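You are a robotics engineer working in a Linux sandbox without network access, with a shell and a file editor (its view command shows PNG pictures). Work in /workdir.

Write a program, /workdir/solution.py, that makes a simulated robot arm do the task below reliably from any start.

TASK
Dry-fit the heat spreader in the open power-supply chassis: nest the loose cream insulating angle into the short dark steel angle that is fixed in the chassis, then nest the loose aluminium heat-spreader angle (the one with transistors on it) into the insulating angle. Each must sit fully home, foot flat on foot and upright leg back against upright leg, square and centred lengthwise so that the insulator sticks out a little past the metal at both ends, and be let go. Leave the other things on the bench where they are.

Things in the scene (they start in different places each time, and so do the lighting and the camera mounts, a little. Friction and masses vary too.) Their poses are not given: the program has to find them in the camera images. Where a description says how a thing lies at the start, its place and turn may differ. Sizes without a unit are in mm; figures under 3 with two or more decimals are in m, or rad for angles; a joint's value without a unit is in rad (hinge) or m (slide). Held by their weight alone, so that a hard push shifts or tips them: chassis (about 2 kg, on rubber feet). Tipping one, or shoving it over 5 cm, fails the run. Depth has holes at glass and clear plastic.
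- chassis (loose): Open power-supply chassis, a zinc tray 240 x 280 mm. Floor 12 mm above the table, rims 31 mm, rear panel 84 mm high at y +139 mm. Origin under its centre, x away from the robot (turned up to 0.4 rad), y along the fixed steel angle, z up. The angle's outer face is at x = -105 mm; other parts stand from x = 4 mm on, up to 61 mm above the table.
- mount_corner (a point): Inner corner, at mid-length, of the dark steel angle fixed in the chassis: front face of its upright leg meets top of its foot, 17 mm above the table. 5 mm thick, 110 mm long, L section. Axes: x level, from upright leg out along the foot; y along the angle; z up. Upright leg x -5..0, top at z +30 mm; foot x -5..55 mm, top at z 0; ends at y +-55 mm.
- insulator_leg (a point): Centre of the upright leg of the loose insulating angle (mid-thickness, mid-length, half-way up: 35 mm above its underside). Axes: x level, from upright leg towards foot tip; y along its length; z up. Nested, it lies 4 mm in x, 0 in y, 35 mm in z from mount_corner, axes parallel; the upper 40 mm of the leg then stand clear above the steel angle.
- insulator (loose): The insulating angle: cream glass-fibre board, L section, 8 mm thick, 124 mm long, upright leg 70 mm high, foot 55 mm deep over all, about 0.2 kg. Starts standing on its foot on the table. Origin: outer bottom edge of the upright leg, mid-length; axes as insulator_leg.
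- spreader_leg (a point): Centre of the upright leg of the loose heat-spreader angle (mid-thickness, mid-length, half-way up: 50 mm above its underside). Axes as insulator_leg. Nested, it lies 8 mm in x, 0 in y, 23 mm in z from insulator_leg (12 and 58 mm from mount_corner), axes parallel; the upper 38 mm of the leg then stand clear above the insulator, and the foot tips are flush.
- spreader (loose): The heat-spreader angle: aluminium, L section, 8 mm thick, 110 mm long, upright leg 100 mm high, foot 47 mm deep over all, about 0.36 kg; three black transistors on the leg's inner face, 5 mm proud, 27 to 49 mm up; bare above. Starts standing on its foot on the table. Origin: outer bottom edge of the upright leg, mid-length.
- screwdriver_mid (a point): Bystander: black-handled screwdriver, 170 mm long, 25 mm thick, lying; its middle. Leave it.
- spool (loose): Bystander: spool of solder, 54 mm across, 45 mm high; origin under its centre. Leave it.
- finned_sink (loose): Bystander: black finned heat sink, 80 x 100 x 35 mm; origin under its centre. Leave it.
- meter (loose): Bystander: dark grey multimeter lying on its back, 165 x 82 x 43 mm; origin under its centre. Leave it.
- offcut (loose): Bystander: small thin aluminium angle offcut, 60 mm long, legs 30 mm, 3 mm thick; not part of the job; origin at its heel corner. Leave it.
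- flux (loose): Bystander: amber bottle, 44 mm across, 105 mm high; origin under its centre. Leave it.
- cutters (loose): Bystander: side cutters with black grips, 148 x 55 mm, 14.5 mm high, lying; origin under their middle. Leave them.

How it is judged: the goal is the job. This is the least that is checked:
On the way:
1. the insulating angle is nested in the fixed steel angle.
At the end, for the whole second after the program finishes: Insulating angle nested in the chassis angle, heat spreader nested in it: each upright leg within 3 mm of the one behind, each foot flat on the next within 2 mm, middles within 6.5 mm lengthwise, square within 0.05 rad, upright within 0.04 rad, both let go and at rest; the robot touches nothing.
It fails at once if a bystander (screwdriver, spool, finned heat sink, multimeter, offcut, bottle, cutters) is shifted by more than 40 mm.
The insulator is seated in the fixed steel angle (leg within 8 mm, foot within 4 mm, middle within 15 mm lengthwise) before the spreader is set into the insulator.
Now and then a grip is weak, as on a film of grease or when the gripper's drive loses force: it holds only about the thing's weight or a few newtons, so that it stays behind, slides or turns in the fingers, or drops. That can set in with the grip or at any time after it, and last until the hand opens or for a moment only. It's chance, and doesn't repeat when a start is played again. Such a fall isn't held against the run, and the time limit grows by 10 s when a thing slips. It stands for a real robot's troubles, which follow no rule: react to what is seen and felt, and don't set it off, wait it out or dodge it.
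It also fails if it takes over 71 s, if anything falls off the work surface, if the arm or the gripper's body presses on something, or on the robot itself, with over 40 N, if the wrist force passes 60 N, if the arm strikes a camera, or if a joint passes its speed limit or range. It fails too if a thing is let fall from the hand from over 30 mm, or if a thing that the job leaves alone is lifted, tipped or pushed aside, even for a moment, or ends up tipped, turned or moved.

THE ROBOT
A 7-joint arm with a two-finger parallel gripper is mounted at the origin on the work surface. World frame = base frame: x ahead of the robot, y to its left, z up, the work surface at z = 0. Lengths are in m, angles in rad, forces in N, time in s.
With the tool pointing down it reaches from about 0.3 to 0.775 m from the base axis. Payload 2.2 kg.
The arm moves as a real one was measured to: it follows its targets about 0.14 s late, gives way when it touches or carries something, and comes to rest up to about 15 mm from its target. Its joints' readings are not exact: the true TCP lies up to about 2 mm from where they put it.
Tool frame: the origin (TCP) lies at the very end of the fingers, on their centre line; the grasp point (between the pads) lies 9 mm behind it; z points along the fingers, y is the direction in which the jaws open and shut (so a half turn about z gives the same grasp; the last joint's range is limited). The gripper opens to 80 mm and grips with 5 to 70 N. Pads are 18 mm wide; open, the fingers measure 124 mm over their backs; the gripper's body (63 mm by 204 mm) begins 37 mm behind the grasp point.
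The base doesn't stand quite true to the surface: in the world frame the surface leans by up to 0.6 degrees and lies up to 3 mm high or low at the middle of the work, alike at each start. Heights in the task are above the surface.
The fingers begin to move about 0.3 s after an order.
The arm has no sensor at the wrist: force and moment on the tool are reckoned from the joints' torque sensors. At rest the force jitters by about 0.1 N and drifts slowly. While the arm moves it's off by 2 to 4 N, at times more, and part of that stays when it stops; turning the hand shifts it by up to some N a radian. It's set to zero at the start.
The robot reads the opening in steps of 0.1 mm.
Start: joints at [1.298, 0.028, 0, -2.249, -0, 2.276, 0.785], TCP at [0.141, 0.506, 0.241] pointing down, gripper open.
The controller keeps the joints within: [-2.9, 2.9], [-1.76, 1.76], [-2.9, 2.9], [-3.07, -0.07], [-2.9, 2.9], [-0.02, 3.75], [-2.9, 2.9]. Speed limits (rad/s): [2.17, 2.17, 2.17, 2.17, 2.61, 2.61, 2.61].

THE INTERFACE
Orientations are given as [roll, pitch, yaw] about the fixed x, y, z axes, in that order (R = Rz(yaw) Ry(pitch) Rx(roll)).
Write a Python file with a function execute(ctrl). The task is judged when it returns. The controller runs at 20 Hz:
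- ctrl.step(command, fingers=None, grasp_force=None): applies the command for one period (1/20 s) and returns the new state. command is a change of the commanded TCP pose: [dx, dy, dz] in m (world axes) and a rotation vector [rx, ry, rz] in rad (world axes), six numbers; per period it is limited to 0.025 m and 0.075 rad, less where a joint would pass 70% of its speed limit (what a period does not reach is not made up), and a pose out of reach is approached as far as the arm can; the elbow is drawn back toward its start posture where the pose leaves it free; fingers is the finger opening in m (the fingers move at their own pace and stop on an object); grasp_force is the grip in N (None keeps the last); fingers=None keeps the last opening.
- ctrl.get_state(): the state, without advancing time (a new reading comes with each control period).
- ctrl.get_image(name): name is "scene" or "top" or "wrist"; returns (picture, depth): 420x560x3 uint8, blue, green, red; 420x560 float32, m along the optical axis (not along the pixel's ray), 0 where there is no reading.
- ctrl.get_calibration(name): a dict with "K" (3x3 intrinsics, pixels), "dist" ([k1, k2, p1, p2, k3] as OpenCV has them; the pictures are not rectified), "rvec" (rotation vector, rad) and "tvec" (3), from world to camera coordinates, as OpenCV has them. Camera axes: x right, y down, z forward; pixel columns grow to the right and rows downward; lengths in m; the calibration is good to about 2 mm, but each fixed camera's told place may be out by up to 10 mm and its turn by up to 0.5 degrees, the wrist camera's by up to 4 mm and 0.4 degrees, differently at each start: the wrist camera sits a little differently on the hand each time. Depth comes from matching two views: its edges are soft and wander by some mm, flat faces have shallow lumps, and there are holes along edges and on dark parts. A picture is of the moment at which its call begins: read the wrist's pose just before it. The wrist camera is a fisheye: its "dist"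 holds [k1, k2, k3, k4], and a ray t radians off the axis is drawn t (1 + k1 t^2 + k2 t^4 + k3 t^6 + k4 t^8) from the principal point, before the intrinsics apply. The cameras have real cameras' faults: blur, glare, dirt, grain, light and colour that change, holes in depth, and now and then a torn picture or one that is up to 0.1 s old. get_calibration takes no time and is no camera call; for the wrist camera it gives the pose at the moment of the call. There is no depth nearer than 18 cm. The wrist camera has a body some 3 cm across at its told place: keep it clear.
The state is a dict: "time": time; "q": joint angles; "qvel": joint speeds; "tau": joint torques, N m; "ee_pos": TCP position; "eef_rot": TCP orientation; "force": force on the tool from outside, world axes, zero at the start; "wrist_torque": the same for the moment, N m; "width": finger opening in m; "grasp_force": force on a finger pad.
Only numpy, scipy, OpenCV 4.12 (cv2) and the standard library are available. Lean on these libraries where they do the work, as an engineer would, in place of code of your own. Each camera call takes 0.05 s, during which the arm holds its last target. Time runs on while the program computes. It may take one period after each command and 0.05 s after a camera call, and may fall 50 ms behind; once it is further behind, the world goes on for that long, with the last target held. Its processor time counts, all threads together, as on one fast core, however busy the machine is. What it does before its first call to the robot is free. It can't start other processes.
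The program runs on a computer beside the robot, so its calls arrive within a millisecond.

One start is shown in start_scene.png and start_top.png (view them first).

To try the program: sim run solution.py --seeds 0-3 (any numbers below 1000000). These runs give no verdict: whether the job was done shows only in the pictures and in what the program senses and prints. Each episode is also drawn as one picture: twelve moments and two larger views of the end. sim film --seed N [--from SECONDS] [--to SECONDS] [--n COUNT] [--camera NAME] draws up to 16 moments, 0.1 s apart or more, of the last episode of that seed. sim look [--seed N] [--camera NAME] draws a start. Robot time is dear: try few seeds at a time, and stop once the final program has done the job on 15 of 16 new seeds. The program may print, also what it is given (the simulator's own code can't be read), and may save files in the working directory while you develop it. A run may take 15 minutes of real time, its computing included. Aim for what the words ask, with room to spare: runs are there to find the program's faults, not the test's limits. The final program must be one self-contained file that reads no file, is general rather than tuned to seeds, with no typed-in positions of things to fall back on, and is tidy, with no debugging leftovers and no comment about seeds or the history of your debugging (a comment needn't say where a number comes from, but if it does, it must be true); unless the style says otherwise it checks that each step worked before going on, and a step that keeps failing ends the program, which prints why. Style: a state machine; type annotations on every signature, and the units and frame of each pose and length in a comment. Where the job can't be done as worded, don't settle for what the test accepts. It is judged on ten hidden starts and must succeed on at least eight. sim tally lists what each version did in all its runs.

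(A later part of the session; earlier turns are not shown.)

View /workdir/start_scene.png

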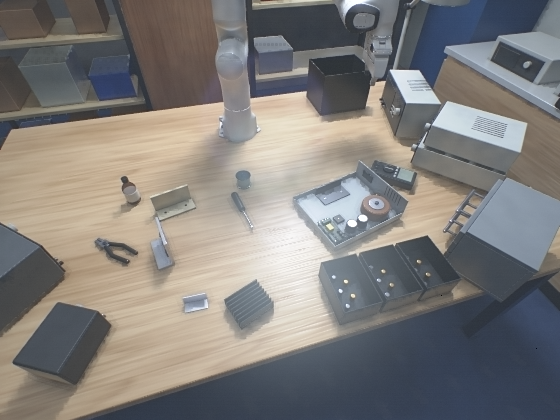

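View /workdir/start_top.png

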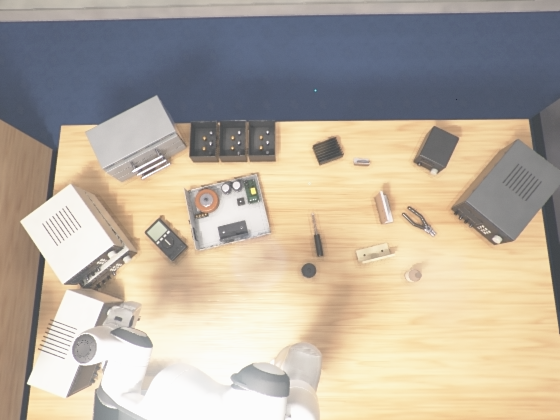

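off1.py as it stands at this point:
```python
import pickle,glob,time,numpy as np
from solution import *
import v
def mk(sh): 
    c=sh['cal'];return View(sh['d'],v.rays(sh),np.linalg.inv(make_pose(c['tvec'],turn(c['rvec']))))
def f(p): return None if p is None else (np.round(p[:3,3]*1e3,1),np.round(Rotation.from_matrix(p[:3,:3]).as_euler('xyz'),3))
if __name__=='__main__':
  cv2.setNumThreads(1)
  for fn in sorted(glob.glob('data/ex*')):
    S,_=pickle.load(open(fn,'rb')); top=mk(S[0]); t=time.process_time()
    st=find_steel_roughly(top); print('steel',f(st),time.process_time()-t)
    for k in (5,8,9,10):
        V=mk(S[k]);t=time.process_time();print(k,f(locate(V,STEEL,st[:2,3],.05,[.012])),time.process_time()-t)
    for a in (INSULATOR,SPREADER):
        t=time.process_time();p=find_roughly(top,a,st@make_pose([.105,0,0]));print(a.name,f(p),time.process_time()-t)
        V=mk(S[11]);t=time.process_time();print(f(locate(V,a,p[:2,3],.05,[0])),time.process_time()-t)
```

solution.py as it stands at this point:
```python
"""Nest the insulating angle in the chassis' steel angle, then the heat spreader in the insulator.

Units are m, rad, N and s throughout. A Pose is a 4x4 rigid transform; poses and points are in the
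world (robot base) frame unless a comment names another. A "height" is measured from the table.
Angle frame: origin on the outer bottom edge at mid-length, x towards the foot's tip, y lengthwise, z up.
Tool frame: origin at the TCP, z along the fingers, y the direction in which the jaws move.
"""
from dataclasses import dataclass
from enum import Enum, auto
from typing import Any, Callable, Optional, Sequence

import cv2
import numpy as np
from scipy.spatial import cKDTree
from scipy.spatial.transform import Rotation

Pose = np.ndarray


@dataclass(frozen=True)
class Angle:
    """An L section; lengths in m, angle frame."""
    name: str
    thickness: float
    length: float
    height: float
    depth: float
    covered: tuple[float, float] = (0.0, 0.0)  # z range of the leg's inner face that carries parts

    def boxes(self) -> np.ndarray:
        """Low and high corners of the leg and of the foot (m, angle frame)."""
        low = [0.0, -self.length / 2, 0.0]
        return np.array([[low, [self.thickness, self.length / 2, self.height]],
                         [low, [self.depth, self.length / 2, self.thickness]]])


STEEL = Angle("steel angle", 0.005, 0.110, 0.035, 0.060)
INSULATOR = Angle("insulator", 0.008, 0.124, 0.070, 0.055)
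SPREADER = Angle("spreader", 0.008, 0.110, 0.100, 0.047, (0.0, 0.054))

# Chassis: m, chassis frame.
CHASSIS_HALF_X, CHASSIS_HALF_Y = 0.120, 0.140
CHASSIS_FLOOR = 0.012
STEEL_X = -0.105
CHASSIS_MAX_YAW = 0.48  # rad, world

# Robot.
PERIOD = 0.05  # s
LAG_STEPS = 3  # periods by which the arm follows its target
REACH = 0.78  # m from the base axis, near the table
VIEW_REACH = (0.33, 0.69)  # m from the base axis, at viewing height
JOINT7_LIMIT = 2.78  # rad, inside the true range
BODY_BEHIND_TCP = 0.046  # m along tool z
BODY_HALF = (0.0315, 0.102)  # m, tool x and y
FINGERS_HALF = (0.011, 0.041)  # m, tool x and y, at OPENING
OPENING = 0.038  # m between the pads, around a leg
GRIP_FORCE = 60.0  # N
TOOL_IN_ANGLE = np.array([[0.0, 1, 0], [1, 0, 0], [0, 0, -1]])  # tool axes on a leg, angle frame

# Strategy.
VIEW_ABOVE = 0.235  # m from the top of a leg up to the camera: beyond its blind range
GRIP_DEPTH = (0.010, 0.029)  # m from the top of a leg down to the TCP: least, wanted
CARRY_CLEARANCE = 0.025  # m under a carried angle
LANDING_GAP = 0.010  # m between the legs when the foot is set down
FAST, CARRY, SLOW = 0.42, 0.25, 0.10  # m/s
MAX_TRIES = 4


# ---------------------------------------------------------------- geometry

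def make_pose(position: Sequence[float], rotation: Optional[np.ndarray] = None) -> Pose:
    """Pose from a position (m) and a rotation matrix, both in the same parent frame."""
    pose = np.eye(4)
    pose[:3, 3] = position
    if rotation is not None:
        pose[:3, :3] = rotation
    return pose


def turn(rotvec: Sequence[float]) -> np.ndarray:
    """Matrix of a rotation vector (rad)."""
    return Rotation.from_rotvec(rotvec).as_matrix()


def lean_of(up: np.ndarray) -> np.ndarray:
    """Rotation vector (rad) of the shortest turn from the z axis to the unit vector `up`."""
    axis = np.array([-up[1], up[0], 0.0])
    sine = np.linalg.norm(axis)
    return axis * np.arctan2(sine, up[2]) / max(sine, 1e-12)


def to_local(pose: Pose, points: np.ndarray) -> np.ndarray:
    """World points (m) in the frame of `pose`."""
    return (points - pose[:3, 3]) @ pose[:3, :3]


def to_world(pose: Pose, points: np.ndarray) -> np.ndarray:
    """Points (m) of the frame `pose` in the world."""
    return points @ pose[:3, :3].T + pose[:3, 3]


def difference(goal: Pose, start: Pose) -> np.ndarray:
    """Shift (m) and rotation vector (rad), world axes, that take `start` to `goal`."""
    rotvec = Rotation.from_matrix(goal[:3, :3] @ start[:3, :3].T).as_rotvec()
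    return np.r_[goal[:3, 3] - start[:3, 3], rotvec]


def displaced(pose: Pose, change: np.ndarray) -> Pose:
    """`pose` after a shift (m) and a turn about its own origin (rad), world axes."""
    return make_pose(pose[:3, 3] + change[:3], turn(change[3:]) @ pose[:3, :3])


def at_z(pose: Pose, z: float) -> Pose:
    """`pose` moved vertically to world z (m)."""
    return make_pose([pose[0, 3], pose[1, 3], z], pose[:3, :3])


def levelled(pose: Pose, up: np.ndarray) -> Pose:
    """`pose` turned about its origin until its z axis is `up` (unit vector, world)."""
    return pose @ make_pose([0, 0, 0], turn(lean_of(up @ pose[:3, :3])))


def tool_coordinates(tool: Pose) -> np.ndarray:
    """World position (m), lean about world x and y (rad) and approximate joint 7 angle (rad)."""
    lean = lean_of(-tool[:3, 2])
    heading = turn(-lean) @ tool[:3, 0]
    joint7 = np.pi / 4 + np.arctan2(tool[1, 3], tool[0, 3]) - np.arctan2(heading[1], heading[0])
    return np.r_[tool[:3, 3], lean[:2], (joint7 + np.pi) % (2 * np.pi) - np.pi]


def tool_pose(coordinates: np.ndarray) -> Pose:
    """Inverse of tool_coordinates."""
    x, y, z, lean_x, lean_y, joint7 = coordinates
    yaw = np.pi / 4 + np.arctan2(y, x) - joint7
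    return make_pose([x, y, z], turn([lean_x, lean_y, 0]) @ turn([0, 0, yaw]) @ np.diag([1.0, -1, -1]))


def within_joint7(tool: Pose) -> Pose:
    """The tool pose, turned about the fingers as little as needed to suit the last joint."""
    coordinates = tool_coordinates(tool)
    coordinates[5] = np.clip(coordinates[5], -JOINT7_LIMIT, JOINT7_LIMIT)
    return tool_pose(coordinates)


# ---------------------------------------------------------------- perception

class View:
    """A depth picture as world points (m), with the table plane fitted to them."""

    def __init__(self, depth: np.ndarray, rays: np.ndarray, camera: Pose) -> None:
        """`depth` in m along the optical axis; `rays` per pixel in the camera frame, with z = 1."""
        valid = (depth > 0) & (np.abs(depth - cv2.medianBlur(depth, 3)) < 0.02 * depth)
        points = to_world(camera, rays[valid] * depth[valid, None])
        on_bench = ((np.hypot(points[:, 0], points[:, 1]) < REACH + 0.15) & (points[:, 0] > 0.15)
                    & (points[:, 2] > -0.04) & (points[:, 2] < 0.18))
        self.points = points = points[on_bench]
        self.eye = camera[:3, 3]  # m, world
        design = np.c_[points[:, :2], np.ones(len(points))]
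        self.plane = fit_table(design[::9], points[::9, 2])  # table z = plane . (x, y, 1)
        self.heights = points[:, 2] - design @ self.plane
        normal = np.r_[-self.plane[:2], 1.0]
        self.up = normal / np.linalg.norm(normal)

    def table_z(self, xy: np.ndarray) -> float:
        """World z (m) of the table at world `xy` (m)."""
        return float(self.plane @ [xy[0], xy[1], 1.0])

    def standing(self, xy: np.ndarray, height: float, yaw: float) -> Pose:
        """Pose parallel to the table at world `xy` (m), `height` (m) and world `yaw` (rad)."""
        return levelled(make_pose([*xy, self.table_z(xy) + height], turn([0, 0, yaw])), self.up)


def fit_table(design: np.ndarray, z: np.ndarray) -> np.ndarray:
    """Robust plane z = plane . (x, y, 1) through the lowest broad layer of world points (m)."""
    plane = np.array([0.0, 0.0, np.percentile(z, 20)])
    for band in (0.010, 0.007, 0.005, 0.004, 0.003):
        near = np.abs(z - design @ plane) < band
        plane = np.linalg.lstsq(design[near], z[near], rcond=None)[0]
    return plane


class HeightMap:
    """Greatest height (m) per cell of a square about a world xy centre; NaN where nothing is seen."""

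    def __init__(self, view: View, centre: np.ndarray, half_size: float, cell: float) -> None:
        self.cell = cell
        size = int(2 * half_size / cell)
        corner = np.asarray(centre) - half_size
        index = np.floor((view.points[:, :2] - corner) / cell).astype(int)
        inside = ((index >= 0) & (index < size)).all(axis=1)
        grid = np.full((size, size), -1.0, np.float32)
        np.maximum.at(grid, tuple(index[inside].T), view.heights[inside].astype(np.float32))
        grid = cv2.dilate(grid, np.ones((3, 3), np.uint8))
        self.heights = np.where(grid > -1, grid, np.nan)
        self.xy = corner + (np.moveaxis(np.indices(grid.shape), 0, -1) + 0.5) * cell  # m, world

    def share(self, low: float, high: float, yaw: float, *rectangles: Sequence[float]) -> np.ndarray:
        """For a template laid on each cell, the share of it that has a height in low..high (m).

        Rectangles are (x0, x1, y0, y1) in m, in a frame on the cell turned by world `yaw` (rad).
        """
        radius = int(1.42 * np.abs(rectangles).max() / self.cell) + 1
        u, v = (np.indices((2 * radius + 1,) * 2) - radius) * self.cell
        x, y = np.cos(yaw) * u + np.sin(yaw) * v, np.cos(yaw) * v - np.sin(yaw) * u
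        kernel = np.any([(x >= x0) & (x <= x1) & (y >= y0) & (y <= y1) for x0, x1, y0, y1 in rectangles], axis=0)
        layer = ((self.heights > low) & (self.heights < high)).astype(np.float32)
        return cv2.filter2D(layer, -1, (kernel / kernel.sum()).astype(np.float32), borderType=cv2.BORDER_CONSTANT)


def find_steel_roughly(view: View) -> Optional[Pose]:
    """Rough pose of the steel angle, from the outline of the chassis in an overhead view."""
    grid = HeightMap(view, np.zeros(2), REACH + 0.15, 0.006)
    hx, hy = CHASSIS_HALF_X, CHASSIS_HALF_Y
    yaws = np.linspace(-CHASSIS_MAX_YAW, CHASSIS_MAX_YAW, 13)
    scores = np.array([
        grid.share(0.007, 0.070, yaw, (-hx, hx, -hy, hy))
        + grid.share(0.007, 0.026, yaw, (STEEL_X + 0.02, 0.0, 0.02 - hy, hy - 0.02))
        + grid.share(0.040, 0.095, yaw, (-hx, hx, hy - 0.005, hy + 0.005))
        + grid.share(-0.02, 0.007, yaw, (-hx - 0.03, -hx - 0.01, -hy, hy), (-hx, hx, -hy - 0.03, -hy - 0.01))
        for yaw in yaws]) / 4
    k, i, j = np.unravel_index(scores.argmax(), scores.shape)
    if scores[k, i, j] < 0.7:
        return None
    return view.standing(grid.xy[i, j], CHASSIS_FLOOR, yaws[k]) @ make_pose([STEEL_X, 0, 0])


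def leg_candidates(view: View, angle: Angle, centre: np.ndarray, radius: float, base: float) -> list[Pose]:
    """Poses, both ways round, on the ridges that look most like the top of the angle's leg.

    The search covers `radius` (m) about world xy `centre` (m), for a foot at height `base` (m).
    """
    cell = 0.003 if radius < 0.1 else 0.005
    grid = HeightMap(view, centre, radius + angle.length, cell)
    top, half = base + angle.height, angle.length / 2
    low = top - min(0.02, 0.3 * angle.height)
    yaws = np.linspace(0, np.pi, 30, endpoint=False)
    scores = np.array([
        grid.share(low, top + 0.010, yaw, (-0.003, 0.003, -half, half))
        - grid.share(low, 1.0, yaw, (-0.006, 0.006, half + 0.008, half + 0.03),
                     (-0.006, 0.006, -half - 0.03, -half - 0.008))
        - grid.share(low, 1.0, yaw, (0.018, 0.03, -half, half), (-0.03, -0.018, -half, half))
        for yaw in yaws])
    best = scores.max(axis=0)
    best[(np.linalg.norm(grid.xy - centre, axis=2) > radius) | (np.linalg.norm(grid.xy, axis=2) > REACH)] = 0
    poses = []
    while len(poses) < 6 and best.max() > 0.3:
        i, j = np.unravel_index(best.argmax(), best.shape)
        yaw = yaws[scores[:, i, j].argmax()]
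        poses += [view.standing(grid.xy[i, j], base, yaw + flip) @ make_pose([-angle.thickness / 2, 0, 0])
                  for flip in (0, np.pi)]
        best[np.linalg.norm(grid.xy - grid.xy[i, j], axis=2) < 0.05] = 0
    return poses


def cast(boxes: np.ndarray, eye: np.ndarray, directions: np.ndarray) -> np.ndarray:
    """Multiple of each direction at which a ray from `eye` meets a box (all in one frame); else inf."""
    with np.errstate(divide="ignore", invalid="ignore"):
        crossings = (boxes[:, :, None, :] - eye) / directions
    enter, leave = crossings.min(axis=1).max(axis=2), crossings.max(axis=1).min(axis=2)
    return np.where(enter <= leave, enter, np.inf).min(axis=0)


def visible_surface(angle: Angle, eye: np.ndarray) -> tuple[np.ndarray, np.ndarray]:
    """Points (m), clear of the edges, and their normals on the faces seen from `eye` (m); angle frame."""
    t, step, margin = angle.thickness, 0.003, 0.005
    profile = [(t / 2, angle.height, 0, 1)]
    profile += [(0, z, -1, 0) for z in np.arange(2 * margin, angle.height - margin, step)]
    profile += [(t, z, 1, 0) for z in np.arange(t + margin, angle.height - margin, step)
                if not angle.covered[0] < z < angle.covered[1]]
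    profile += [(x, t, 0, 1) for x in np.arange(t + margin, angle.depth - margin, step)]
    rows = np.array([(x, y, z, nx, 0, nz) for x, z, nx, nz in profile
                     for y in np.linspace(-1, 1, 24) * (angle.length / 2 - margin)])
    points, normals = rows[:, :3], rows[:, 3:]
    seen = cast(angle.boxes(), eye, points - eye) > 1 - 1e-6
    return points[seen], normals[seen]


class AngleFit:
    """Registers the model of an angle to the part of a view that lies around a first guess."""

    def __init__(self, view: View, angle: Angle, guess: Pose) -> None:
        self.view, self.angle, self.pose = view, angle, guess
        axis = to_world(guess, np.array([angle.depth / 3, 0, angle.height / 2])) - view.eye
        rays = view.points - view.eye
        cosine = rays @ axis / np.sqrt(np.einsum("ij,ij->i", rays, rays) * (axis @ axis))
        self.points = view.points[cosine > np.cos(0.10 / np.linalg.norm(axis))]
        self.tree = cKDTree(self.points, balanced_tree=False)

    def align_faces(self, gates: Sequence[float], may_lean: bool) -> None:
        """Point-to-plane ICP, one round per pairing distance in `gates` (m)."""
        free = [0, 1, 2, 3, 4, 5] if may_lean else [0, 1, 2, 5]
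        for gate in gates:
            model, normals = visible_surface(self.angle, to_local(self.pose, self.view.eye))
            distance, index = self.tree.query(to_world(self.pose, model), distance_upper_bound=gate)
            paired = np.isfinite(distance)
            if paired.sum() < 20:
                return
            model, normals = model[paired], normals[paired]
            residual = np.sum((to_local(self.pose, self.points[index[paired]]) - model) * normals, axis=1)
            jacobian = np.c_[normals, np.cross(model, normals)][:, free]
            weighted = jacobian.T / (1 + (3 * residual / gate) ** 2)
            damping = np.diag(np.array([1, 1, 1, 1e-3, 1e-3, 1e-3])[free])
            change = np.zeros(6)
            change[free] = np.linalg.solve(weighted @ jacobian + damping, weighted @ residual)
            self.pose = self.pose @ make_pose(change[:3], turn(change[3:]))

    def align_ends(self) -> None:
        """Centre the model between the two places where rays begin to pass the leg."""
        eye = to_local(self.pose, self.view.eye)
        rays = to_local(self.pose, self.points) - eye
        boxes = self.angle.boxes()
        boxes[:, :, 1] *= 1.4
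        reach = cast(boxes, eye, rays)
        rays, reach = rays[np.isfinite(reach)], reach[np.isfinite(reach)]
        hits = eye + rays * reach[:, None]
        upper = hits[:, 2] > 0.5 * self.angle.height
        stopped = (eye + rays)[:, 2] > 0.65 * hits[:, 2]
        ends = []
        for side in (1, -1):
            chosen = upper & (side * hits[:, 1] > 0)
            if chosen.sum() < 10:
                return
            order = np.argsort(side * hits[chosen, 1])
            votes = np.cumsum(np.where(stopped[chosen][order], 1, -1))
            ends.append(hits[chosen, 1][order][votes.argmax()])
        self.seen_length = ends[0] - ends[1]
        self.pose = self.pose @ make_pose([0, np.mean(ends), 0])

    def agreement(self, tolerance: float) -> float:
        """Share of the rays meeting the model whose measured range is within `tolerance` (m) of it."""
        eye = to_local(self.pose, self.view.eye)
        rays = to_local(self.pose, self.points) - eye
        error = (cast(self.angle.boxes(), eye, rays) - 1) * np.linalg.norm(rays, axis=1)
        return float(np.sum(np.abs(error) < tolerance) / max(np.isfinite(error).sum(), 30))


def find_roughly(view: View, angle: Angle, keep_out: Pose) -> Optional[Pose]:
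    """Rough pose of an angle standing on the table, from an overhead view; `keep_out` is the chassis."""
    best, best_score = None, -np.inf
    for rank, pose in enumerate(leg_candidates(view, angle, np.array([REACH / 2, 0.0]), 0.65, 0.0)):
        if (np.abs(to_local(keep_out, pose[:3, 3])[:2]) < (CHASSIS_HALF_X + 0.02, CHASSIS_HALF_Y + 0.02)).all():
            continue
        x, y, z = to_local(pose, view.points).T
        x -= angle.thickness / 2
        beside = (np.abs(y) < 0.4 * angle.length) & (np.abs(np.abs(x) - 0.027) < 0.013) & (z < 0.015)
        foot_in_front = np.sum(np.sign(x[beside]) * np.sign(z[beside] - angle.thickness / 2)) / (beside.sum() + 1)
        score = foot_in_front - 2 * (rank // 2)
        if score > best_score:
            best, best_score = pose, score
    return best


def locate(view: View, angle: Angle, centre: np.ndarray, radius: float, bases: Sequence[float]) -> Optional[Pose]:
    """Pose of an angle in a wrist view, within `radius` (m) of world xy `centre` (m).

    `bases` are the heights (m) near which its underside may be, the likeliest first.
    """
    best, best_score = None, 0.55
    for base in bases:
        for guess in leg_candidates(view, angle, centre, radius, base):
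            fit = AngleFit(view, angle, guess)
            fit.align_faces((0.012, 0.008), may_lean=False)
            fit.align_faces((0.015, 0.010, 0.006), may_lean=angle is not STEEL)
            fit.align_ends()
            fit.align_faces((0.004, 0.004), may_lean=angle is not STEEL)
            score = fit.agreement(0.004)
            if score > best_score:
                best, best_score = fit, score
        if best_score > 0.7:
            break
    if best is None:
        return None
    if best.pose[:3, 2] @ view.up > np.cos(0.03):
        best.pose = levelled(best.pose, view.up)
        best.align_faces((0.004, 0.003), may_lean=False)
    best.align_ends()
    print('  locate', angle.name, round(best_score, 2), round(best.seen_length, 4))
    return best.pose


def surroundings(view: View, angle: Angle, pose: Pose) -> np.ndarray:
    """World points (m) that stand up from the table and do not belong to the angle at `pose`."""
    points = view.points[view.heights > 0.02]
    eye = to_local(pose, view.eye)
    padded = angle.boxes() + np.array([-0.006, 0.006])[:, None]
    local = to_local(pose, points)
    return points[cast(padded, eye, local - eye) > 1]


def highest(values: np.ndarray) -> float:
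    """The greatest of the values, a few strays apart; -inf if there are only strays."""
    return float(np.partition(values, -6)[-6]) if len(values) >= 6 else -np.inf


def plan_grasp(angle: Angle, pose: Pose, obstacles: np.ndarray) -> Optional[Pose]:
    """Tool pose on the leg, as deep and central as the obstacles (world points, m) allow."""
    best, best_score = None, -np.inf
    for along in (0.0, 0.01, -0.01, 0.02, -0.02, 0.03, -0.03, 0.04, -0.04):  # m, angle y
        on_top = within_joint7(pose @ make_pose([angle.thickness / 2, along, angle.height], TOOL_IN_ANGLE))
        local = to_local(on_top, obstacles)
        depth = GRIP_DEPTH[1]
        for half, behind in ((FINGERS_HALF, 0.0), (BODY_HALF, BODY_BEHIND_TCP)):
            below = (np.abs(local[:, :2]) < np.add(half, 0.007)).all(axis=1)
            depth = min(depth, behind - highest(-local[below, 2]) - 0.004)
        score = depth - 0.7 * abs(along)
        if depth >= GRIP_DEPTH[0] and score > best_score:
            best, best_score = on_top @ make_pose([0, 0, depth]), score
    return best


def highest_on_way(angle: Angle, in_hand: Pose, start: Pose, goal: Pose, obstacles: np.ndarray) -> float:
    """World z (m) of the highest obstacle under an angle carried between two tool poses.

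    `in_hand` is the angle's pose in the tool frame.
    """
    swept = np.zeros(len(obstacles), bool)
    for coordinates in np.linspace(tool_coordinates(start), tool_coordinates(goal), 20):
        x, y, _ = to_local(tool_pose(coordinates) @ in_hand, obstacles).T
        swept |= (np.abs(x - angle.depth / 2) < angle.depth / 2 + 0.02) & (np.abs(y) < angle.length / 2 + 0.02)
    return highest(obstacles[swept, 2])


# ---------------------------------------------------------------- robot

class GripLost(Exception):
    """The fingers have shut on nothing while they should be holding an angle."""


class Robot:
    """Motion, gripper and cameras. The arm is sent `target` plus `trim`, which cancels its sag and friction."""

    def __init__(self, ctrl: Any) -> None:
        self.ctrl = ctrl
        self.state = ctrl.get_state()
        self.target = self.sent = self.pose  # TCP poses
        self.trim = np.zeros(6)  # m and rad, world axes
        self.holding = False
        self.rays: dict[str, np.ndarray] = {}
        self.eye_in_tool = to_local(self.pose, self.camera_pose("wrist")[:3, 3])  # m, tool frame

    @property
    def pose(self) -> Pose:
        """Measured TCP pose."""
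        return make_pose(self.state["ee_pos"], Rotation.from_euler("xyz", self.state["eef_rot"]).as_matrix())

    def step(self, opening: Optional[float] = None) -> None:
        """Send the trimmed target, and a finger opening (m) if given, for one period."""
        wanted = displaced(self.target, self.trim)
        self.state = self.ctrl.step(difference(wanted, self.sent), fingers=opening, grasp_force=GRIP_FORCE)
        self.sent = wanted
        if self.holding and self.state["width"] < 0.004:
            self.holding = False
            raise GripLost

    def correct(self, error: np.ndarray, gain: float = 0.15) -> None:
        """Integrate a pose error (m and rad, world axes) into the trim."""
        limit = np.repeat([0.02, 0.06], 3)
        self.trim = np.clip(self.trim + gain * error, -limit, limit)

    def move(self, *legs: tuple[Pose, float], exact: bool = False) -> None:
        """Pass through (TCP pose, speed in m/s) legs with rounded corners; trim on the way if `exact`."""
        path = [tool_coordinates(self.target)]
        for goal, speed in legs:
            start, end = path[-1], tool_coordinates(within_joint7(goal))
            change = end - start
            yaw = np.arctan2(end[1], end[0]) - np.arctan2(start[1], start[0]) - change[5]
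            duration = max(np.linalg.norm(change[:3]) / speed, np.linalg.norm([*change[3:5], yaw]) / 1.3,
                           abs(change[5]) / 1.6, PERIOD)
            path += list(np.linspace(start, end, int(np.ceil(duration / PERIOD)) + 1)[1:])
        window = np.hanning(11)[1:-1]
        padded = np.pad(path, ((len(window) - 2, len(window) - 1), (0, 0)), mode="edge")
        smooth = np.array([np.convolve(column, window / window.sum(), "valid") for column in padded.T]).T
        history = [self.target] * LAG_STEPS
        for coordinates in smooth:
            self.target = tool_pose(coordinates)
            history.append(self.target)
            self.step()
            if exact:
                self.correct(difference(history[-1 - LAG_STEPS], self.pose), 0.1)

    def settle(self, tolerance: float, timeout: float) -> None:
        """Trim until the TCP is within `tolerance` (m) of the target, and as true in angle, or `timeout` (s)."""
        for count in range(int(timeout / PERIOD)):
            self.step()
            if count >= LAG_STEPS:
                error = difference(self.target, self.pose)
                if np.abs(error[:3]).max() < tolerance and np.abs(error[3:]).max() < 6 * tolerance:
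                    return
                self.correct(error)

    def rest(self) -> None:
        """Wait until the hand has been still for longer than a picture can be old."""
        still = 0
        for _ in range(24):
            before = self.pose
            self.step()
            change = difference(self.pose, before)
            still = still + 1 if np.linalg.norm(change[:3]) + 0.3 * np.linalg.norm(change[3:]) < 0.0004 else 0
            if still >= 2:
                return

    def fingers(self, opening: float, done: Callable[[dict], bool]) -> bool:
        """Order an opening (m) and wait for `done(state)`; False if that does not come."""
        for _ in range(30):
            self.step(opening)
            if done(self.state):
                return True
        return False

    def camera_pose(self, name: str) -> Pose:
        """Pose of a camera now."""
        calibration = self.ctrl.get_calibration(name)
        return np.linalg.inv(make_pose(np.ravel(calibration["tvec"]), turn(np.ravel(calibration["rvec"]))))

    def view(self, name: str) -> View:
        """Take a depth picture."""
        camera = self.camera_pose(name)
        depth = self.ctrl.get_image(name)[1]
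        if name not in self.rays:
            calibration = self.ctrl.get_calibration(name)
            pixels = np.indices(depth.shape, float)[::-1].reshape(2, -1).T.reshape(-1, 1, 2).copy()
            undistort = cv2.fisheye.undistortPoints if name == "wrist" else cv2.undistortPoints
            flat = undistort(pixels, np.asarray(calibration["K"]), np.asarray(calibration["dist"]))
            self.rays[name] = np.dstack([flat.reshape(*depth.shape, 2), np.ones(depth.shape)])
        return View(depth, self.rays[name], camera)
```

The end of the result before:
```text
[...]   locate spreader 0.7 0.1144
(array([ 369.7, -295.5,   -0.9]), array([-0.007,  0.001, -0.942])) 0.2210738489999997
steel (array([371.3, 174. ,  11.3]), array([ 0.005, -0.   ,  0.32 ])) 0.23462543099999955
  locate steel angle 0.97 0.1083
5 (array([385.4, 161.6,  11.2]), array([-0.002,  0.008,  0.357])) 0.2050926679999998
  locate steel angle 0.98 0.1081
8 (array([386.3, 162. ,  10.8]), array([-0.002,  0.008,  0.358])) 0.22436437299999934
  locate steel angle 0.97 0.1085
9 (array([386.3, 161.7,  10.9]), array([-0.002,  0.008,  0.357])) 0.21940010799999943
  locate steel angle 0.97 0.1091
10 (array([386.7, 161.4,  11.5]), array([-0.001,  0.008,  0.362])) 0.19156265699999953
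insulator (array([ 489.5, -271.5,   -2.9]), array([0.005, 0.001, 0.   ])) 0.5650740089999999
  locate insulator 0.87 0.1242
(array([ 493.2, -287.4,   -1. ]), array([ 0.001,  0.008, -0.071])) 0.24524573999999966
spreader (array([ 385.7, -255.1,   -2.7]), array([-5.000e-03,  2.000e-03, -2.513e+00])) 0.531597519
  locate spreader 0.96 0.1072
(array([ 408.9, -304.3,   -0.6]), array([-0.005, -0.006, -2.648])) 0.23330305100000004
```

```bash
cd /workdir; cat > ed.py <<'E'
def sub(s,a,b):
    assert s.count(a)==1,(s.count(a),a); return s.replace(a,b)
def between(s,a,b,new):
    i=s.index(a); j=s.index(b,i) if b else len(s); return s[:i]+new+s[j:]
E
cat > e1.py <<'E'
from ed import *
s=open('solution.py').read()
s=between(s,'class HeightMap:','def cast(','''class HeightMap:
    """Greatest height (m) per cell of a square about a world xy centre, for matching templates."""

    def __init__(self, view: View, centre: np.ndarray, radius: float, cell: float, band: tuple[float, float]) -> None:
        """Templates are tried on the reachable cells within `radius` (m) whose height is in `band` (m)."""
        self.cell = cell
        half_size = radius + 0.25
        self.size = int(2 * half_size / cell)
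        corner = centre - half_size
        index = np.floor((view.points[:, :2] - corner) / cell).astype(int)
        inside = ((index >= 0) & (index < self.size)).all(axis=1)
        grid = np.full((self.size, self.size), -1.0, np.float32)
        np.maximum.at(grid, tuple(index[inside].T), view.heights[inside].astype(np.float32))
        grid = cv2.dilate(grid, np.ones((3, 3), np.uint8))
        cells = np.argwhere((grid > band[0]) & (grid < band[1]))
        xy = corner + (cells + 0.5) * cell
        tried = (np.linalg.norm(xy - centre, axis=1) < radius) & (np.linalg.norm(xy, axis=1) < REACH)
        self.heights = grid.ravel()
        self.cells = cells[tried] @ [self.size, 1]
        self.xy = xy[tried]  # m, world

    def share(self, low: float, high: float, yaw: float, xs: Sequence[float], ys: Sequence[float]) -> np.ndarray:
        """Per tried cell, the share of the probes xs by ys that find a height in low..high (m).

        The probes are in m, in a frame on the cell that is turned by world `yaw` (rad).
        """
        probes = np.stack(np.meshgrid(xs, ys), axis=-1).reshape(-1, 2) @ turn([0, 0, yaw])[:2, :2].T
        found = self.heights[self.cells[:, None] + np.rint(probes / self.cell).astype(int) @ [self.size, 1]]
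        return ((found > low) & (found < high)).mean(axis=1)


def find_chassis_roughly(view: View) -> Optional[Pose]:
    """Rough pose of the chassis, from its outline, bare floor and rear panel in an overhead view."""
    grid = HeightMap(view, np.zeros(2), REACH, 0.006, (0.007, 0.070))
    xs, ys = np.linspace(-1, 1, 13) * CHASSIS_HALF_X, np.linspace(-1, 1, 13) * CHASSIS_HALF_Y
    outside = np.array([0.012, 0.018, 0.024])
    yaws = np.linspace(-CHASSIS_MAX_YAW, CHASSIS_MAX_YAW, 17)
    scores = np.array([
        grid.share(0.007, 0.095, yaw, xs, ys)
        + grid.share(0.007, 0.026, yaw, xs[2:6], ys[1:-1])
        + grid.share(0.040, 0.095, yaw, xs, ys[-1] + [-0.004, 0.004])
        + grid.share(-0.02, 0.007, yaw, xs[0] - outside, ys) / 2
        + grid.share(-0.02, 0.007, yaw, xs, ys[0] - outside) / 2
        for yaw in yaws]) / 4
    if scores.max(initial=0) < 0.65:
        return None
    k, i = np.unravel_index(scores.argmax(), scores.shape)
    return view.standing(grid.xy[i], 0.0, yaws[k])


def find_ridges(view: View, angle: Angle, centre: np.ndarray, radius: float, base: float) -> list[tuple[float, Pose]]:
    """Scores and poses, best first, of the ridges most like the top of the leg; the foot's side is left open.

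    The search covers `radius` (m) about world xy `centre` (m), for an underside at height `base` (m).
    """
    top, half = base + angle.height, angle.length / 2
    low, high = top - min(0.02, 0.3 * angle.height), top + 0.010
    grid = HeightMap(view, centre, radius, 0.003 if radius < 0.1 else 0.004, (low, high))
    along, beyond = np.linspace(-half, half, 25), half + np.array([0.010, 0.018, 0.026])
    yaws = np.linspace(0, np.pi, 45, endpoint=False)
    scores = np.array([
        grid.share(low, high, yaw, [-0.003, 0.003], along)
        - 1.5 * grid.share(low, 1.0, yaw, [-0.003, 0.003], np.r_[beyond, -beyond])
        - 1.5 * grid.share(low, 1.0, yaw, [-0.024, 0.024], along[::3])
        for yaw in yaws])
    ridges = []
    while len(ridges) < 3 and scores.max(initial=0) > 0.3:
        k, i = np.unravel_index(scores.argmax(), scores.shape)
        ridges.append((scores[k, i], view.standing(grid.xy[i], base, yaws[k]) @ make_pose([-angle.thickness / 2, 0, 0])))
        scores[:, np.linalg.norm(grid.xy - grid.xy[i], axis=1) < 0.05] = 0
    return ridges


def both_ways(angle: Angle, pose: Pose) -> tuple[Pose, Pose]:
    """The two poses that put the angle's leg where `pose` does."""
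    return pose, pose @ make_pose([angle.thickness, 0, 0], turn([0, 0, np.pi]))


''')
s=between(s,'def find_roughly(','def locate(','''def find_roughly(views: Sequence[View], angle: Angle, taken: Sequence[tuple[Pose, float, float]]) -> Optional[Pose]:
    """Rough pose of an angle standing on the table, from the fixed cameras.

    `taken` lists rectangles not to be searched: a pose and half sizes (m) along its x and y.
    """
    ridges = [(score, pose, view) for view in views
              for score, pose in find_ridges(view, angle, np.zeros(2), REACH, 0.0)
              if not any((np.abs(to_local(frame, pose[:3, 3])[:2]) < half).all() for frame, *half in taken)]
    if not ridges:
        return None
    _, pose, view = max(ridges, key=itemgetter(0))
    x, y, z = (to_local(pose, view.points) - [angle.thickness / 2, 0, angle.thickness / 2]).T
    beside = (np.abs(y) < 0.4 * angle.length) & (np.abs(np.abs(x) - 0.027) < 0.013) & (z < 0.011)
    front, back = both_ways(angle, pose)
    return front if np.sign(x[beside] * z[beside]).sum() >= 0 else back


''')
s=sub(s,"from typing","from operator import itemgetter\nfrom typing")
s=between(s,"    best, best_score = None, 0.55\n","    if best is None:\n        return None\n    if best.pose",'''    best, best_score = None, 0.55
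    for _, ridge in (found for base in bases for found in find_ridges(view, angle, centre, radius, base)):
        for guess in both_ways(angle, ridge):
            fit = AngleFit(view, angle, guess)
            fit.align_faces((0.012, 0.008), may_lean=False)
            fit.align_faces((0.015, 0.010, 0.006), may_lean=angle is not STEEL)
            length = fit.align_ends()
            fit.align_faces((0.004, 0.004), may_lean=angle is not STEEL)
            score = fit.agreement(0.004)
            if score > best_score and abs(length - angle.length) < 0.008:
                best, best_score = fit, score
        if best_score > 0.75:
            break
''')
s=sub(s,"    best.align_ends()\n    print('  locate', angle.name, round(best_score, 2), round(best.seen_length, 4))\n","    best.align_ends()\n")
s=sub(s,'''def align_ends(self) -> None:
        """Centre the model between the two places where rays begin to pass the leg."""''','''def align_ends(self) -> float:
        """Centre the model between the places where rays begin to pass the leg; their distance (m)."""''')
s=sub(s,"            if chosen.sum() < 10:\n                return\n","            if chosen.sum() < 10:\n                return 0.0\n")
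s=sub(s,"        self.seen_length = ends[0] - ends[1]\n        self.pose = self.pose @ make_pose([0, np.mean(ends), 0])\n","        self.pose = self.pose @ make_pose([0, np.mean(ends), 0])\n        return float(ends[0] - ends[1])\n")
s=sub(s,"    def fingers(",'''    def press(self, direction: np.ndarray, travel: float, force: float) -> bool:
        """Creep along a unit world direction until resisted by `force` (N); False after `travel` (m) without."""
        start = self.pose[:3, 3]
        forces, places = [self.state["force"] @ direction], [0.0]
        for count in range(int((travel + 0.015) / (CREEP * PERIOD))):
            self.target = displaced(self.target, np.r_[direction * CREEP * PERIOD, 0, 0, 0])
            self.step()
            error = difference(self.target, self.pose)
            behind = error[:3] @ direction
            error[:3] -= behind * direction
            error[2] = 0.0
            self.correct(error, 0.1)
            forces.append(self.state["force"] @ direction)
            places.append((self.pose[:3, 3] - start) @ direction)
            if count > 6 and places[-1] - places[-4] < 1.2 * CREEP * PERIOD:
                if np.median(forces[2:8]) - np.mean(forces[-2:]) > force or behind > 0.015:
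                    return True
        return False

    def fingers(''')
s=sub(s,"FAST, CARRY, SLOW = 0.42, 0.25, 0.10","FAST, CARRY, SLOW, CREEP = 0.42, 0.25, 0.10, 0.016")
s+='''

# ---------------------------------------------------------------- task

class State(Enum):
    SURVEY = auto()
    MEASURE_STEEL = auto()
    MEASURE_ANGLE = auto()
    GRASP = auto()
    CARRY = auto()
    SEAT = auto()
    RELEASE = auto()
    VERIFY = auto()
    DONE = auto()
    FAILED = auto()


class Job:
    """The state machine: each handler does one step, checks it and returns the next state."""

    def __init__(self, ctrl: Any) -> None:
        self.robot = Robot(ctrl)
        self.angle = INSULATOR  # the one being fitted
        self.poses: dict[Angle, Pose] = {}  # latest estimates
        self.in_hand = np.eye(4)  # pose of the held angle, tool frame
        self.view: Optional[View] = None  # latest wrist view
        self.failures: Counter = Counter()

    def run(self) -> None:
        handlers = {State.SURVEY: self.survey, State.MEASURE_STEEL: self.measure_steel,
                    State.MEASURE_ANGLE: self.measure_angle, State.GRASP: self.grasp, State.CARRY: self.carry,
                    State.SEAT: self.seat, State.RELEASE: self.release, State.VERIFY: self.verify}
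        state = State.SURVEY
        while state in handlers:
            try:
                state = handlers[state]()
            except GripLost:
                state = self.retry(State.RELEASE, f"the {self.angle.name} slipped out of the fingers")
        if state is State.DONE:
            print("Done: both angles are nested.")

    def retry(self, state: State, reason: str) -> State:
        """Go on with `state` after a failure, unless the same failure keeps coming."""
        self.failures[reason] += 1
        if self.failures[reason] >= MAX_TRIES:
            print(f"Giving up: {reason} ({MAX_TRIES} times).")
            return State.FAILED
        print(f"At {self.robot.state['time']:.1f} s: {reason}; trying again.")
        return state

    @property
    def home(self) -> Pose:
        """Pose of the current angle when it is nested."""
        host = STEEL if self.angle is INSULATOR else INSULATOR
        return self.poses[host] @ make_pose([host.thickness, 0, host.thickness])

    def viewpoint(self, angle: Angle) -> Pose:
        """TCP pose that puts the camera over the angle's mid-length, off to one side of its leg.

        The hand is turned as for the grasp, so the camera's mounting error cancels between pick and place.
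        """
        frame = levelled(self.poses[angle], np.array([0.0, 0.0, 1.0]))
        for side in (0.11, 0.08, -0.09, -0.14):  # m, angle x
            eye = np.array([side, 0.0, angle.height + VIEW_ABOVE])
            tool = frame @ make_pose(eye - TOOL_IN_ANGLE @ self.robot.eye_in_tool, TOOL_IN_ANGLE)
            if VIEW_REACH[0] < np.linalg.norm(tool[:2, 3]) < VIEW_REACH[1]:
                break
        return tool

    def look_at(self, angle: Angle) -> View:
        """Rise, move to the angle's viewpoint and take a wrist view."""
        robot, goal = self.robot, self.viewpoint(angle)
        rise = [(at_z(robot.target, TRAVEL_Z), CARRY)] if robot.target[2, 3] < TRAVEL_Z else []
        robot.move(*rise, (goal, FAST))
        robot.rest()
        self.view = robot.view("wrist")
        return self.view

    def survey(self) -> State:
        """Find the chassis and both loose angles roughly with the fixed cameras."""
        views = [self.robot.view("top"), self.robot.view("scene")]
        chassis = find_chassis_roughly(views[0])
        if chassis is None:
            return self.retry(State.SURVEY, "the chassis was not found")
        self.poses[STEEL] = chassis @ make_pose([STEEL_X, 0, CHASSIS_FLOOR])
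        taken = [(chassis, CHASSIS_HALF_X + 0.03, CHASSIS_HALF_Y + 0.03)]
        for angle in (SPREADER, INSULATOR):  # blur can make the taller leg look like the lower, never the reverse
            pose = find_roughly(views, angle, taken)
            if pose is None:
                return self.retry(State.SURVEY, f"the {angle.name} was not found on the bench")
            self.poses[angle] = pose
            taken.append((pose, 0.035, 0.045))
        return State.MEASURE_STEEL

    def measure_steel(self) -> State:
        """Measure the fixed angle with the wrist camera."""
        pose = locate(self.look_at(STEEL), STEEL, self.poses[STEEL][:2, 3], 0.05, [CHASSIS_FLOOR])
        if pose is None or pose[:3, 0] @ self.poses[STEEL][:3, 0] < 0.95:
            return self.retry(State.MEASURE_STEEL, "the steel angle was not recognised")
        self.poses[STEEL] = pose
        return State.MEASURE_ANGLE

    def observe(self) -> bool:
        """Update the current angle's pose from its own viewpoint; False if it cannot be made out."""
        angle = self.angle
        for _ in range(2):
            guess, view = self.poses[angle], self.look_at(angle)
            base = float(np.clip(guess[2, 3] - view.table_z(guess[:2, 3]), 0.0, 0.03))
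            pose = locate(view, angle, guess[:2, 3], 0.06, [base])
            if pose is None:
                pose = locate(view, angle, guess[:2, 3], 0.35, [0.0, 0.015, 0.03])
            if pose is None:
                return False
            self.poses[angle] = pose
            change = difference(pose, guess)
            if np.linalg.norm(change[:2]) < 0.045 and abs(change[5]) < 0.3:
                break
        return True

    def measure_angle(self) -> State:
        """Measure the loose angle with the wrist camera."""
        if not self.observe():
            return self.retry(State.MEASURE_ANGLE, f"the {self.angle.name} was not seen standing on its foot")
        return State.GRASP

    def grasp(self) -> State:
        """Take the upright leg from above."""
        robot, angle, pose = self.robot, self.angle, self.poses[self.angle]
        tool = plan_grasp(angle, pose, surroundings(self.view, angle, pose))
        if tool is None:
            return self.retry(State.MEASURE_ANGLE, f"there is no room for the hand at the {angle.name}")
        depth = angle.height - to_local(pose, tool[:3, 3])[2]  # m below the top of the leg
        robot.step(OPENING)
        robot.move((tool @ make_pose([0, 0, -depth - 0.06]), FAST), (tool @ make_pose([0, 0, -depth - 0.02]), CARRY))
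        robot.move((tool, SLOW), exact=True)
        robot.settle(0.001, 0.8)
        robot.fingers(0.0, lambda s: s["width"] < angle.thickness + 0.001)
        robot.rest()
        if abs(robot.state["width"] - angle.thickness) > 0.002:
            return self.retry(State.RELEASE, f"the fingers did not shut flat on the {angle.name}")
        robot.holding = True
        # The pads centre and square the leg; only its place and turn in their plane stay as they were seen.
        seen = np.linalg.inv(robot.pose) @ pose @ make_pose([angle.thickness / 2, 0, 0])
        swing = turn([0, -np.arcsin(seen[0, 2]), 0])
        self.in_hand = make_pose([seen[0, 3], -angle.thickness / 2, seen[2, 3]], swing @ TOOL_IN_ANGLE.T)
        return State.CARRY

    def carry(self) -> State:
        """Lift the angle over what lies on the way and hold it just above and in front of its home."""
        robot, angle, pose = self.robot, self.angle, self.poses[self.angle]
        start = robot.target
        goal = self.home @ make_pose([LANDING_GAP, 0, 0.007]) @ np.linalg.inv(self.in_hand)
        highest_z = max(highest_on_way(angle, self.in_hand, start, goal, surroundings(self.view, angle, pose)),
                        self.poses[STEEL][2, 3] + STEEL.height)
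        if angle is SPREADER:
            highest_z = max(highest_z, self.poses[INSULATOR][2, 3] + INSULATOR.height)
        z = highest_z + CARRY_CLEARANCE + self.in_hand[2, 3]
        robot.move((at_z(start, z), SLOW), (at_z(goal, z), CARRY))
        robot.move((goal, SLOW), exact=True)
        robot.settle(0.001, 0.8)
        return State.SEAT

    def seat(self) -> State:
        """Set the foot down, then slide the angle back until its leg meets the one behind."""
        robot, home = self.robot, self.home
        landed = robot.press(-home[:3, 2], 0.016, 4.0)
        backed = landed and robot.press(-home[:3, 0], LANDING_GAP + 0.010, 7.0)
        if not backed:
            return self.retry(State.RELEASE, f"the {self.angle.name} was not felt to go home")
        return State.RELEASE

    def release(self) -> State:
        """Stop pressing and open the fingers."""
        robot = self.robot
        robot.holding = False
        self.poses[self.angle] = robot.pose @ self.in_hand
        robot.target = robot.pose
        if not robot.fingers(OPENING, lambda s: s["width"] > OPENING - 0.008):
            return self.retry(State.RELEASE, "the fingers did not open")
        return State.VERIFY

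    def verify(self) -> State:
        """Look whether the angle sits home; if not, take it again from where it is."""
        if not self.observe():
            return self.retry(State.VERIFY, f"the {self.angle.name} was not seen standing on its foot")
        error = difference(np.linalg.inv(self.home) @ self.poses[self.angle], np.eye(4))
        print(f"The {self.angle.name} is off home by {np.round(error[:3] * 1000, 1)} mm, {np.round(error[3:], 3)} rad.")
        if (np.abs(error) > HOME_TOLERANCE).any():
            return self.retry(State.GRASP, f"the {self.angle.name} is not home")
        if self.angle is SPREADER:
            return State.DONE
        self.angle = SPREADER
        return State.MEASURE_ANGLE


def execute(ctrl: Any) -> None:
    """Entry point."""
    cv2.setNumThreads(1)
    Job(ctrl).run()
'''
s=sub(s,"from dataclasses","from collections import Counter\nfrom dataclasses")
s=sub(s,"MAX_TRIES = 4\n","TRAVEL_Z = 0.165  # m, world: the empty fingers pass over both angles and the bystanders\nHOME_TOLERANCE = np.array([0.002, 0.004, 0.002, 0.03, 0.03, 0.03])  # m and rad, frame of the nested angle\nMAX_TRIES = 4\n")
open('solution.py','w').write(s)
E
python3 e1.py
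cat > harness.txt <<'E'

# ---- dev harness
import pickle, time as _t, traceback
class _Rec:
    def __init__(s,c): s.c=c; s.log=[]; s.shots=[]; s.tag=''; s.job=None; s.ev=[]
    def get_state(s): return s.c.get_state()
    def get_calibration(s,n): return s.c.get_calibration(n)
    def step(s,cmd,fingers=None,grasp_force=None):
        if 'FAULT' in globals(): fingers,grasp_force=FAULT(s,fingers,grasp_force)
        st=s.c.step(cmd,fingers=fingers,grasp_force=grasp_force); r=s.job.robot
        s.log.append((s.tag,st,r.target.copy(),r.trim.copy())); return st
    def get_image(s,n):
        st=s.c.get_state(); cal=s.c.get_calibration(n); im,d=s.c.get_image(n)
        s.shots.append(dict(name=n,state=st,cal=cal,im=im,d=d,tag=s.tag,angle=s.job.angle.name,in_hand=s.job.in_hand.copy())); return im,d
def execute(ctrl):
    cv2.setNumThreads(1); np.set_printoptions(suppress=True)
    rec=_Rec(ctrl); job=Job(rec); rec.job=job; tl=[]
    def wrap(n):
        f=getattr(job,n)
        def g():
            rec.tag=n; tl.append('%s@%.1f'%(n,ctrl.get_state()['time']))
            if n in('carry','seat','release'): rec.get_image('wrist')
            rec.ev.append((n,ctrl.get_state()['time'],{a.name:p for a,p in job.poses.items()},job.in_hand.copy()))
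            if n=='carry': tl.append('(depth %.0f along %.0f q7 %.2f)'%((job.angle.height-job.in_hand[2,3])*1e3,job.in_hand[0,3]*1e3,job.robot.state['q'][6]))
            return f()
        setattr(job,n,g)
    for st in State:
        if hasattr(job,st.name.lower()): wrap(st.name.lower())
    try: job.run()
    except Exception: print(traceback.format_exc()[-600:])
    finally:
        fn='data/r_%d.pkl'%(int(_t.time()*1000)%10**8); print(' '.join(tl)); print(fn)
        pickle.dump((rec.shots,rec.log,rec.ev),open(fn,'wb'))
E
sed -i 's/st=find_steel_roughly(top)/st=find_chassis_roughly(top)@make_pose([-.105,0,.012])/; s/find_roughly(top,a,st@make_pose(\[.105,0,0\]))/find_roughly([top,mk(S[1])],a,[(st@make_pose([.105,0,0]),.15,.17)])/; s/(5,8,9,10)/(5,)/' off1.py; OMP_NUM_THREADS=1 python3 off1.py && cat solution.py harness.txt > dev.py && sim run dev.py --seeds 2
```

```text
steel (array([440.2, 196.8,  12.7]), array([-0.008,  0.001,  0.06 ])) 0.18412809099999994
5 (array([435.8, 203.5,  10.6]), array([-0.003,  0.007,  0.066])) 0.07170708600000009
insulator (array([ 580.1, -323.2,    4.8]), array([-0.008, -0.001, -0.209])) 0.093749482
(array([ 574.4, -310.4,   -1.9]), array([ 0.001,  0.008, -0.234])) 0.07879135100000001
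spreader (array([ 506.5, -343.2,    5. ]), array([0.005, 0.006, 2.234])) 0.06585759000000002
(array([ 501.8, -333.7,   -1.5]), array([ 0.004, -0.007,  2.312])) 0.08009884200000017
steel (array([480.6, 306. ,  20.3]), array([ 0.001, -0.007, -0.3  ])) 0.16292234399999983
5 (array([463.5, 303.9,   8.1]), array([-0.011,  0.001, -0.325])) 0.067079412
insulator (array([ 528.2, -122.6,   -7.1]), array([ 0.006,  0.   , -0.349])) 0.09200428099999991
(array([ 526.9, -131.5,   -2.7]), array([-0.005,  0.004, -0.349])) 0.07332993699999979
spreader (array([ 377.5, -300.8,    8.2]), array([ 0.005, -0.005, -0.908])) 0.070753026
None 0.1408156690000002
steel (array([380.7, 172. ,  11.3]), array([ 0.005, -0.   ,  0.36 ])) 0.1937096389999997
5 (array([385.4, 161.6,  11.2]), array([-0.002,  0.008,  0.357])) 0.07043466399999998
insulator (array([ 500. , -299.4,   -5. ]), array([ 0.002, -0.003, -0.14 ])) 0.10046394699999972
(array([ 505.7, -289.6,   -6.2]), array([-2.000e-03,  7.000e-02,  3.077e+00])) 0.0726118360000001
spreader (array([ 411.5, -310.1,   -5.3]), array([ 0.   ,  0.004, -2.653])) 0.07199862600000007
(array([ 408.9, -304.3,   -0.7]), array([-0.005, -0.006, -2.648])) 0.08161951300000014
seed 2: ran (37.97 s, 0.57 s of it while the program computed)
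  peaks (forces smoothed over 0.04 s; joint_speed as a share of its limit): {'wrist_N': 6.35, 'joint_speed': 0.41}
  printed:
    The insulator is off home by [ 2. -1.  0.] mm, [-0.    -0.    -0.014] rad.
    The spreader is off home by [ 0.2 -2.3 -0.1] mm, [ 0.     0.    -0.002] rad.
    Done: both angles are nested.
    survey@0.0 measure_steel@0.4 measure_angle@3.4 grasp@6.1 carry@9.3 (depth 29 along 0 q7 -0.75) seat@13.9 release@16.3 verify@16.9 measure_angle@18.7 grasp@21.9 carry@25.4 (depth 30 along -1 q7 -0.61) seat@31.5 release@34.3 verify@34.9
    data/r_16049483.pkl
seed 2 drawn, picture: /workdir/pics/film_4_2.png
1 run
```

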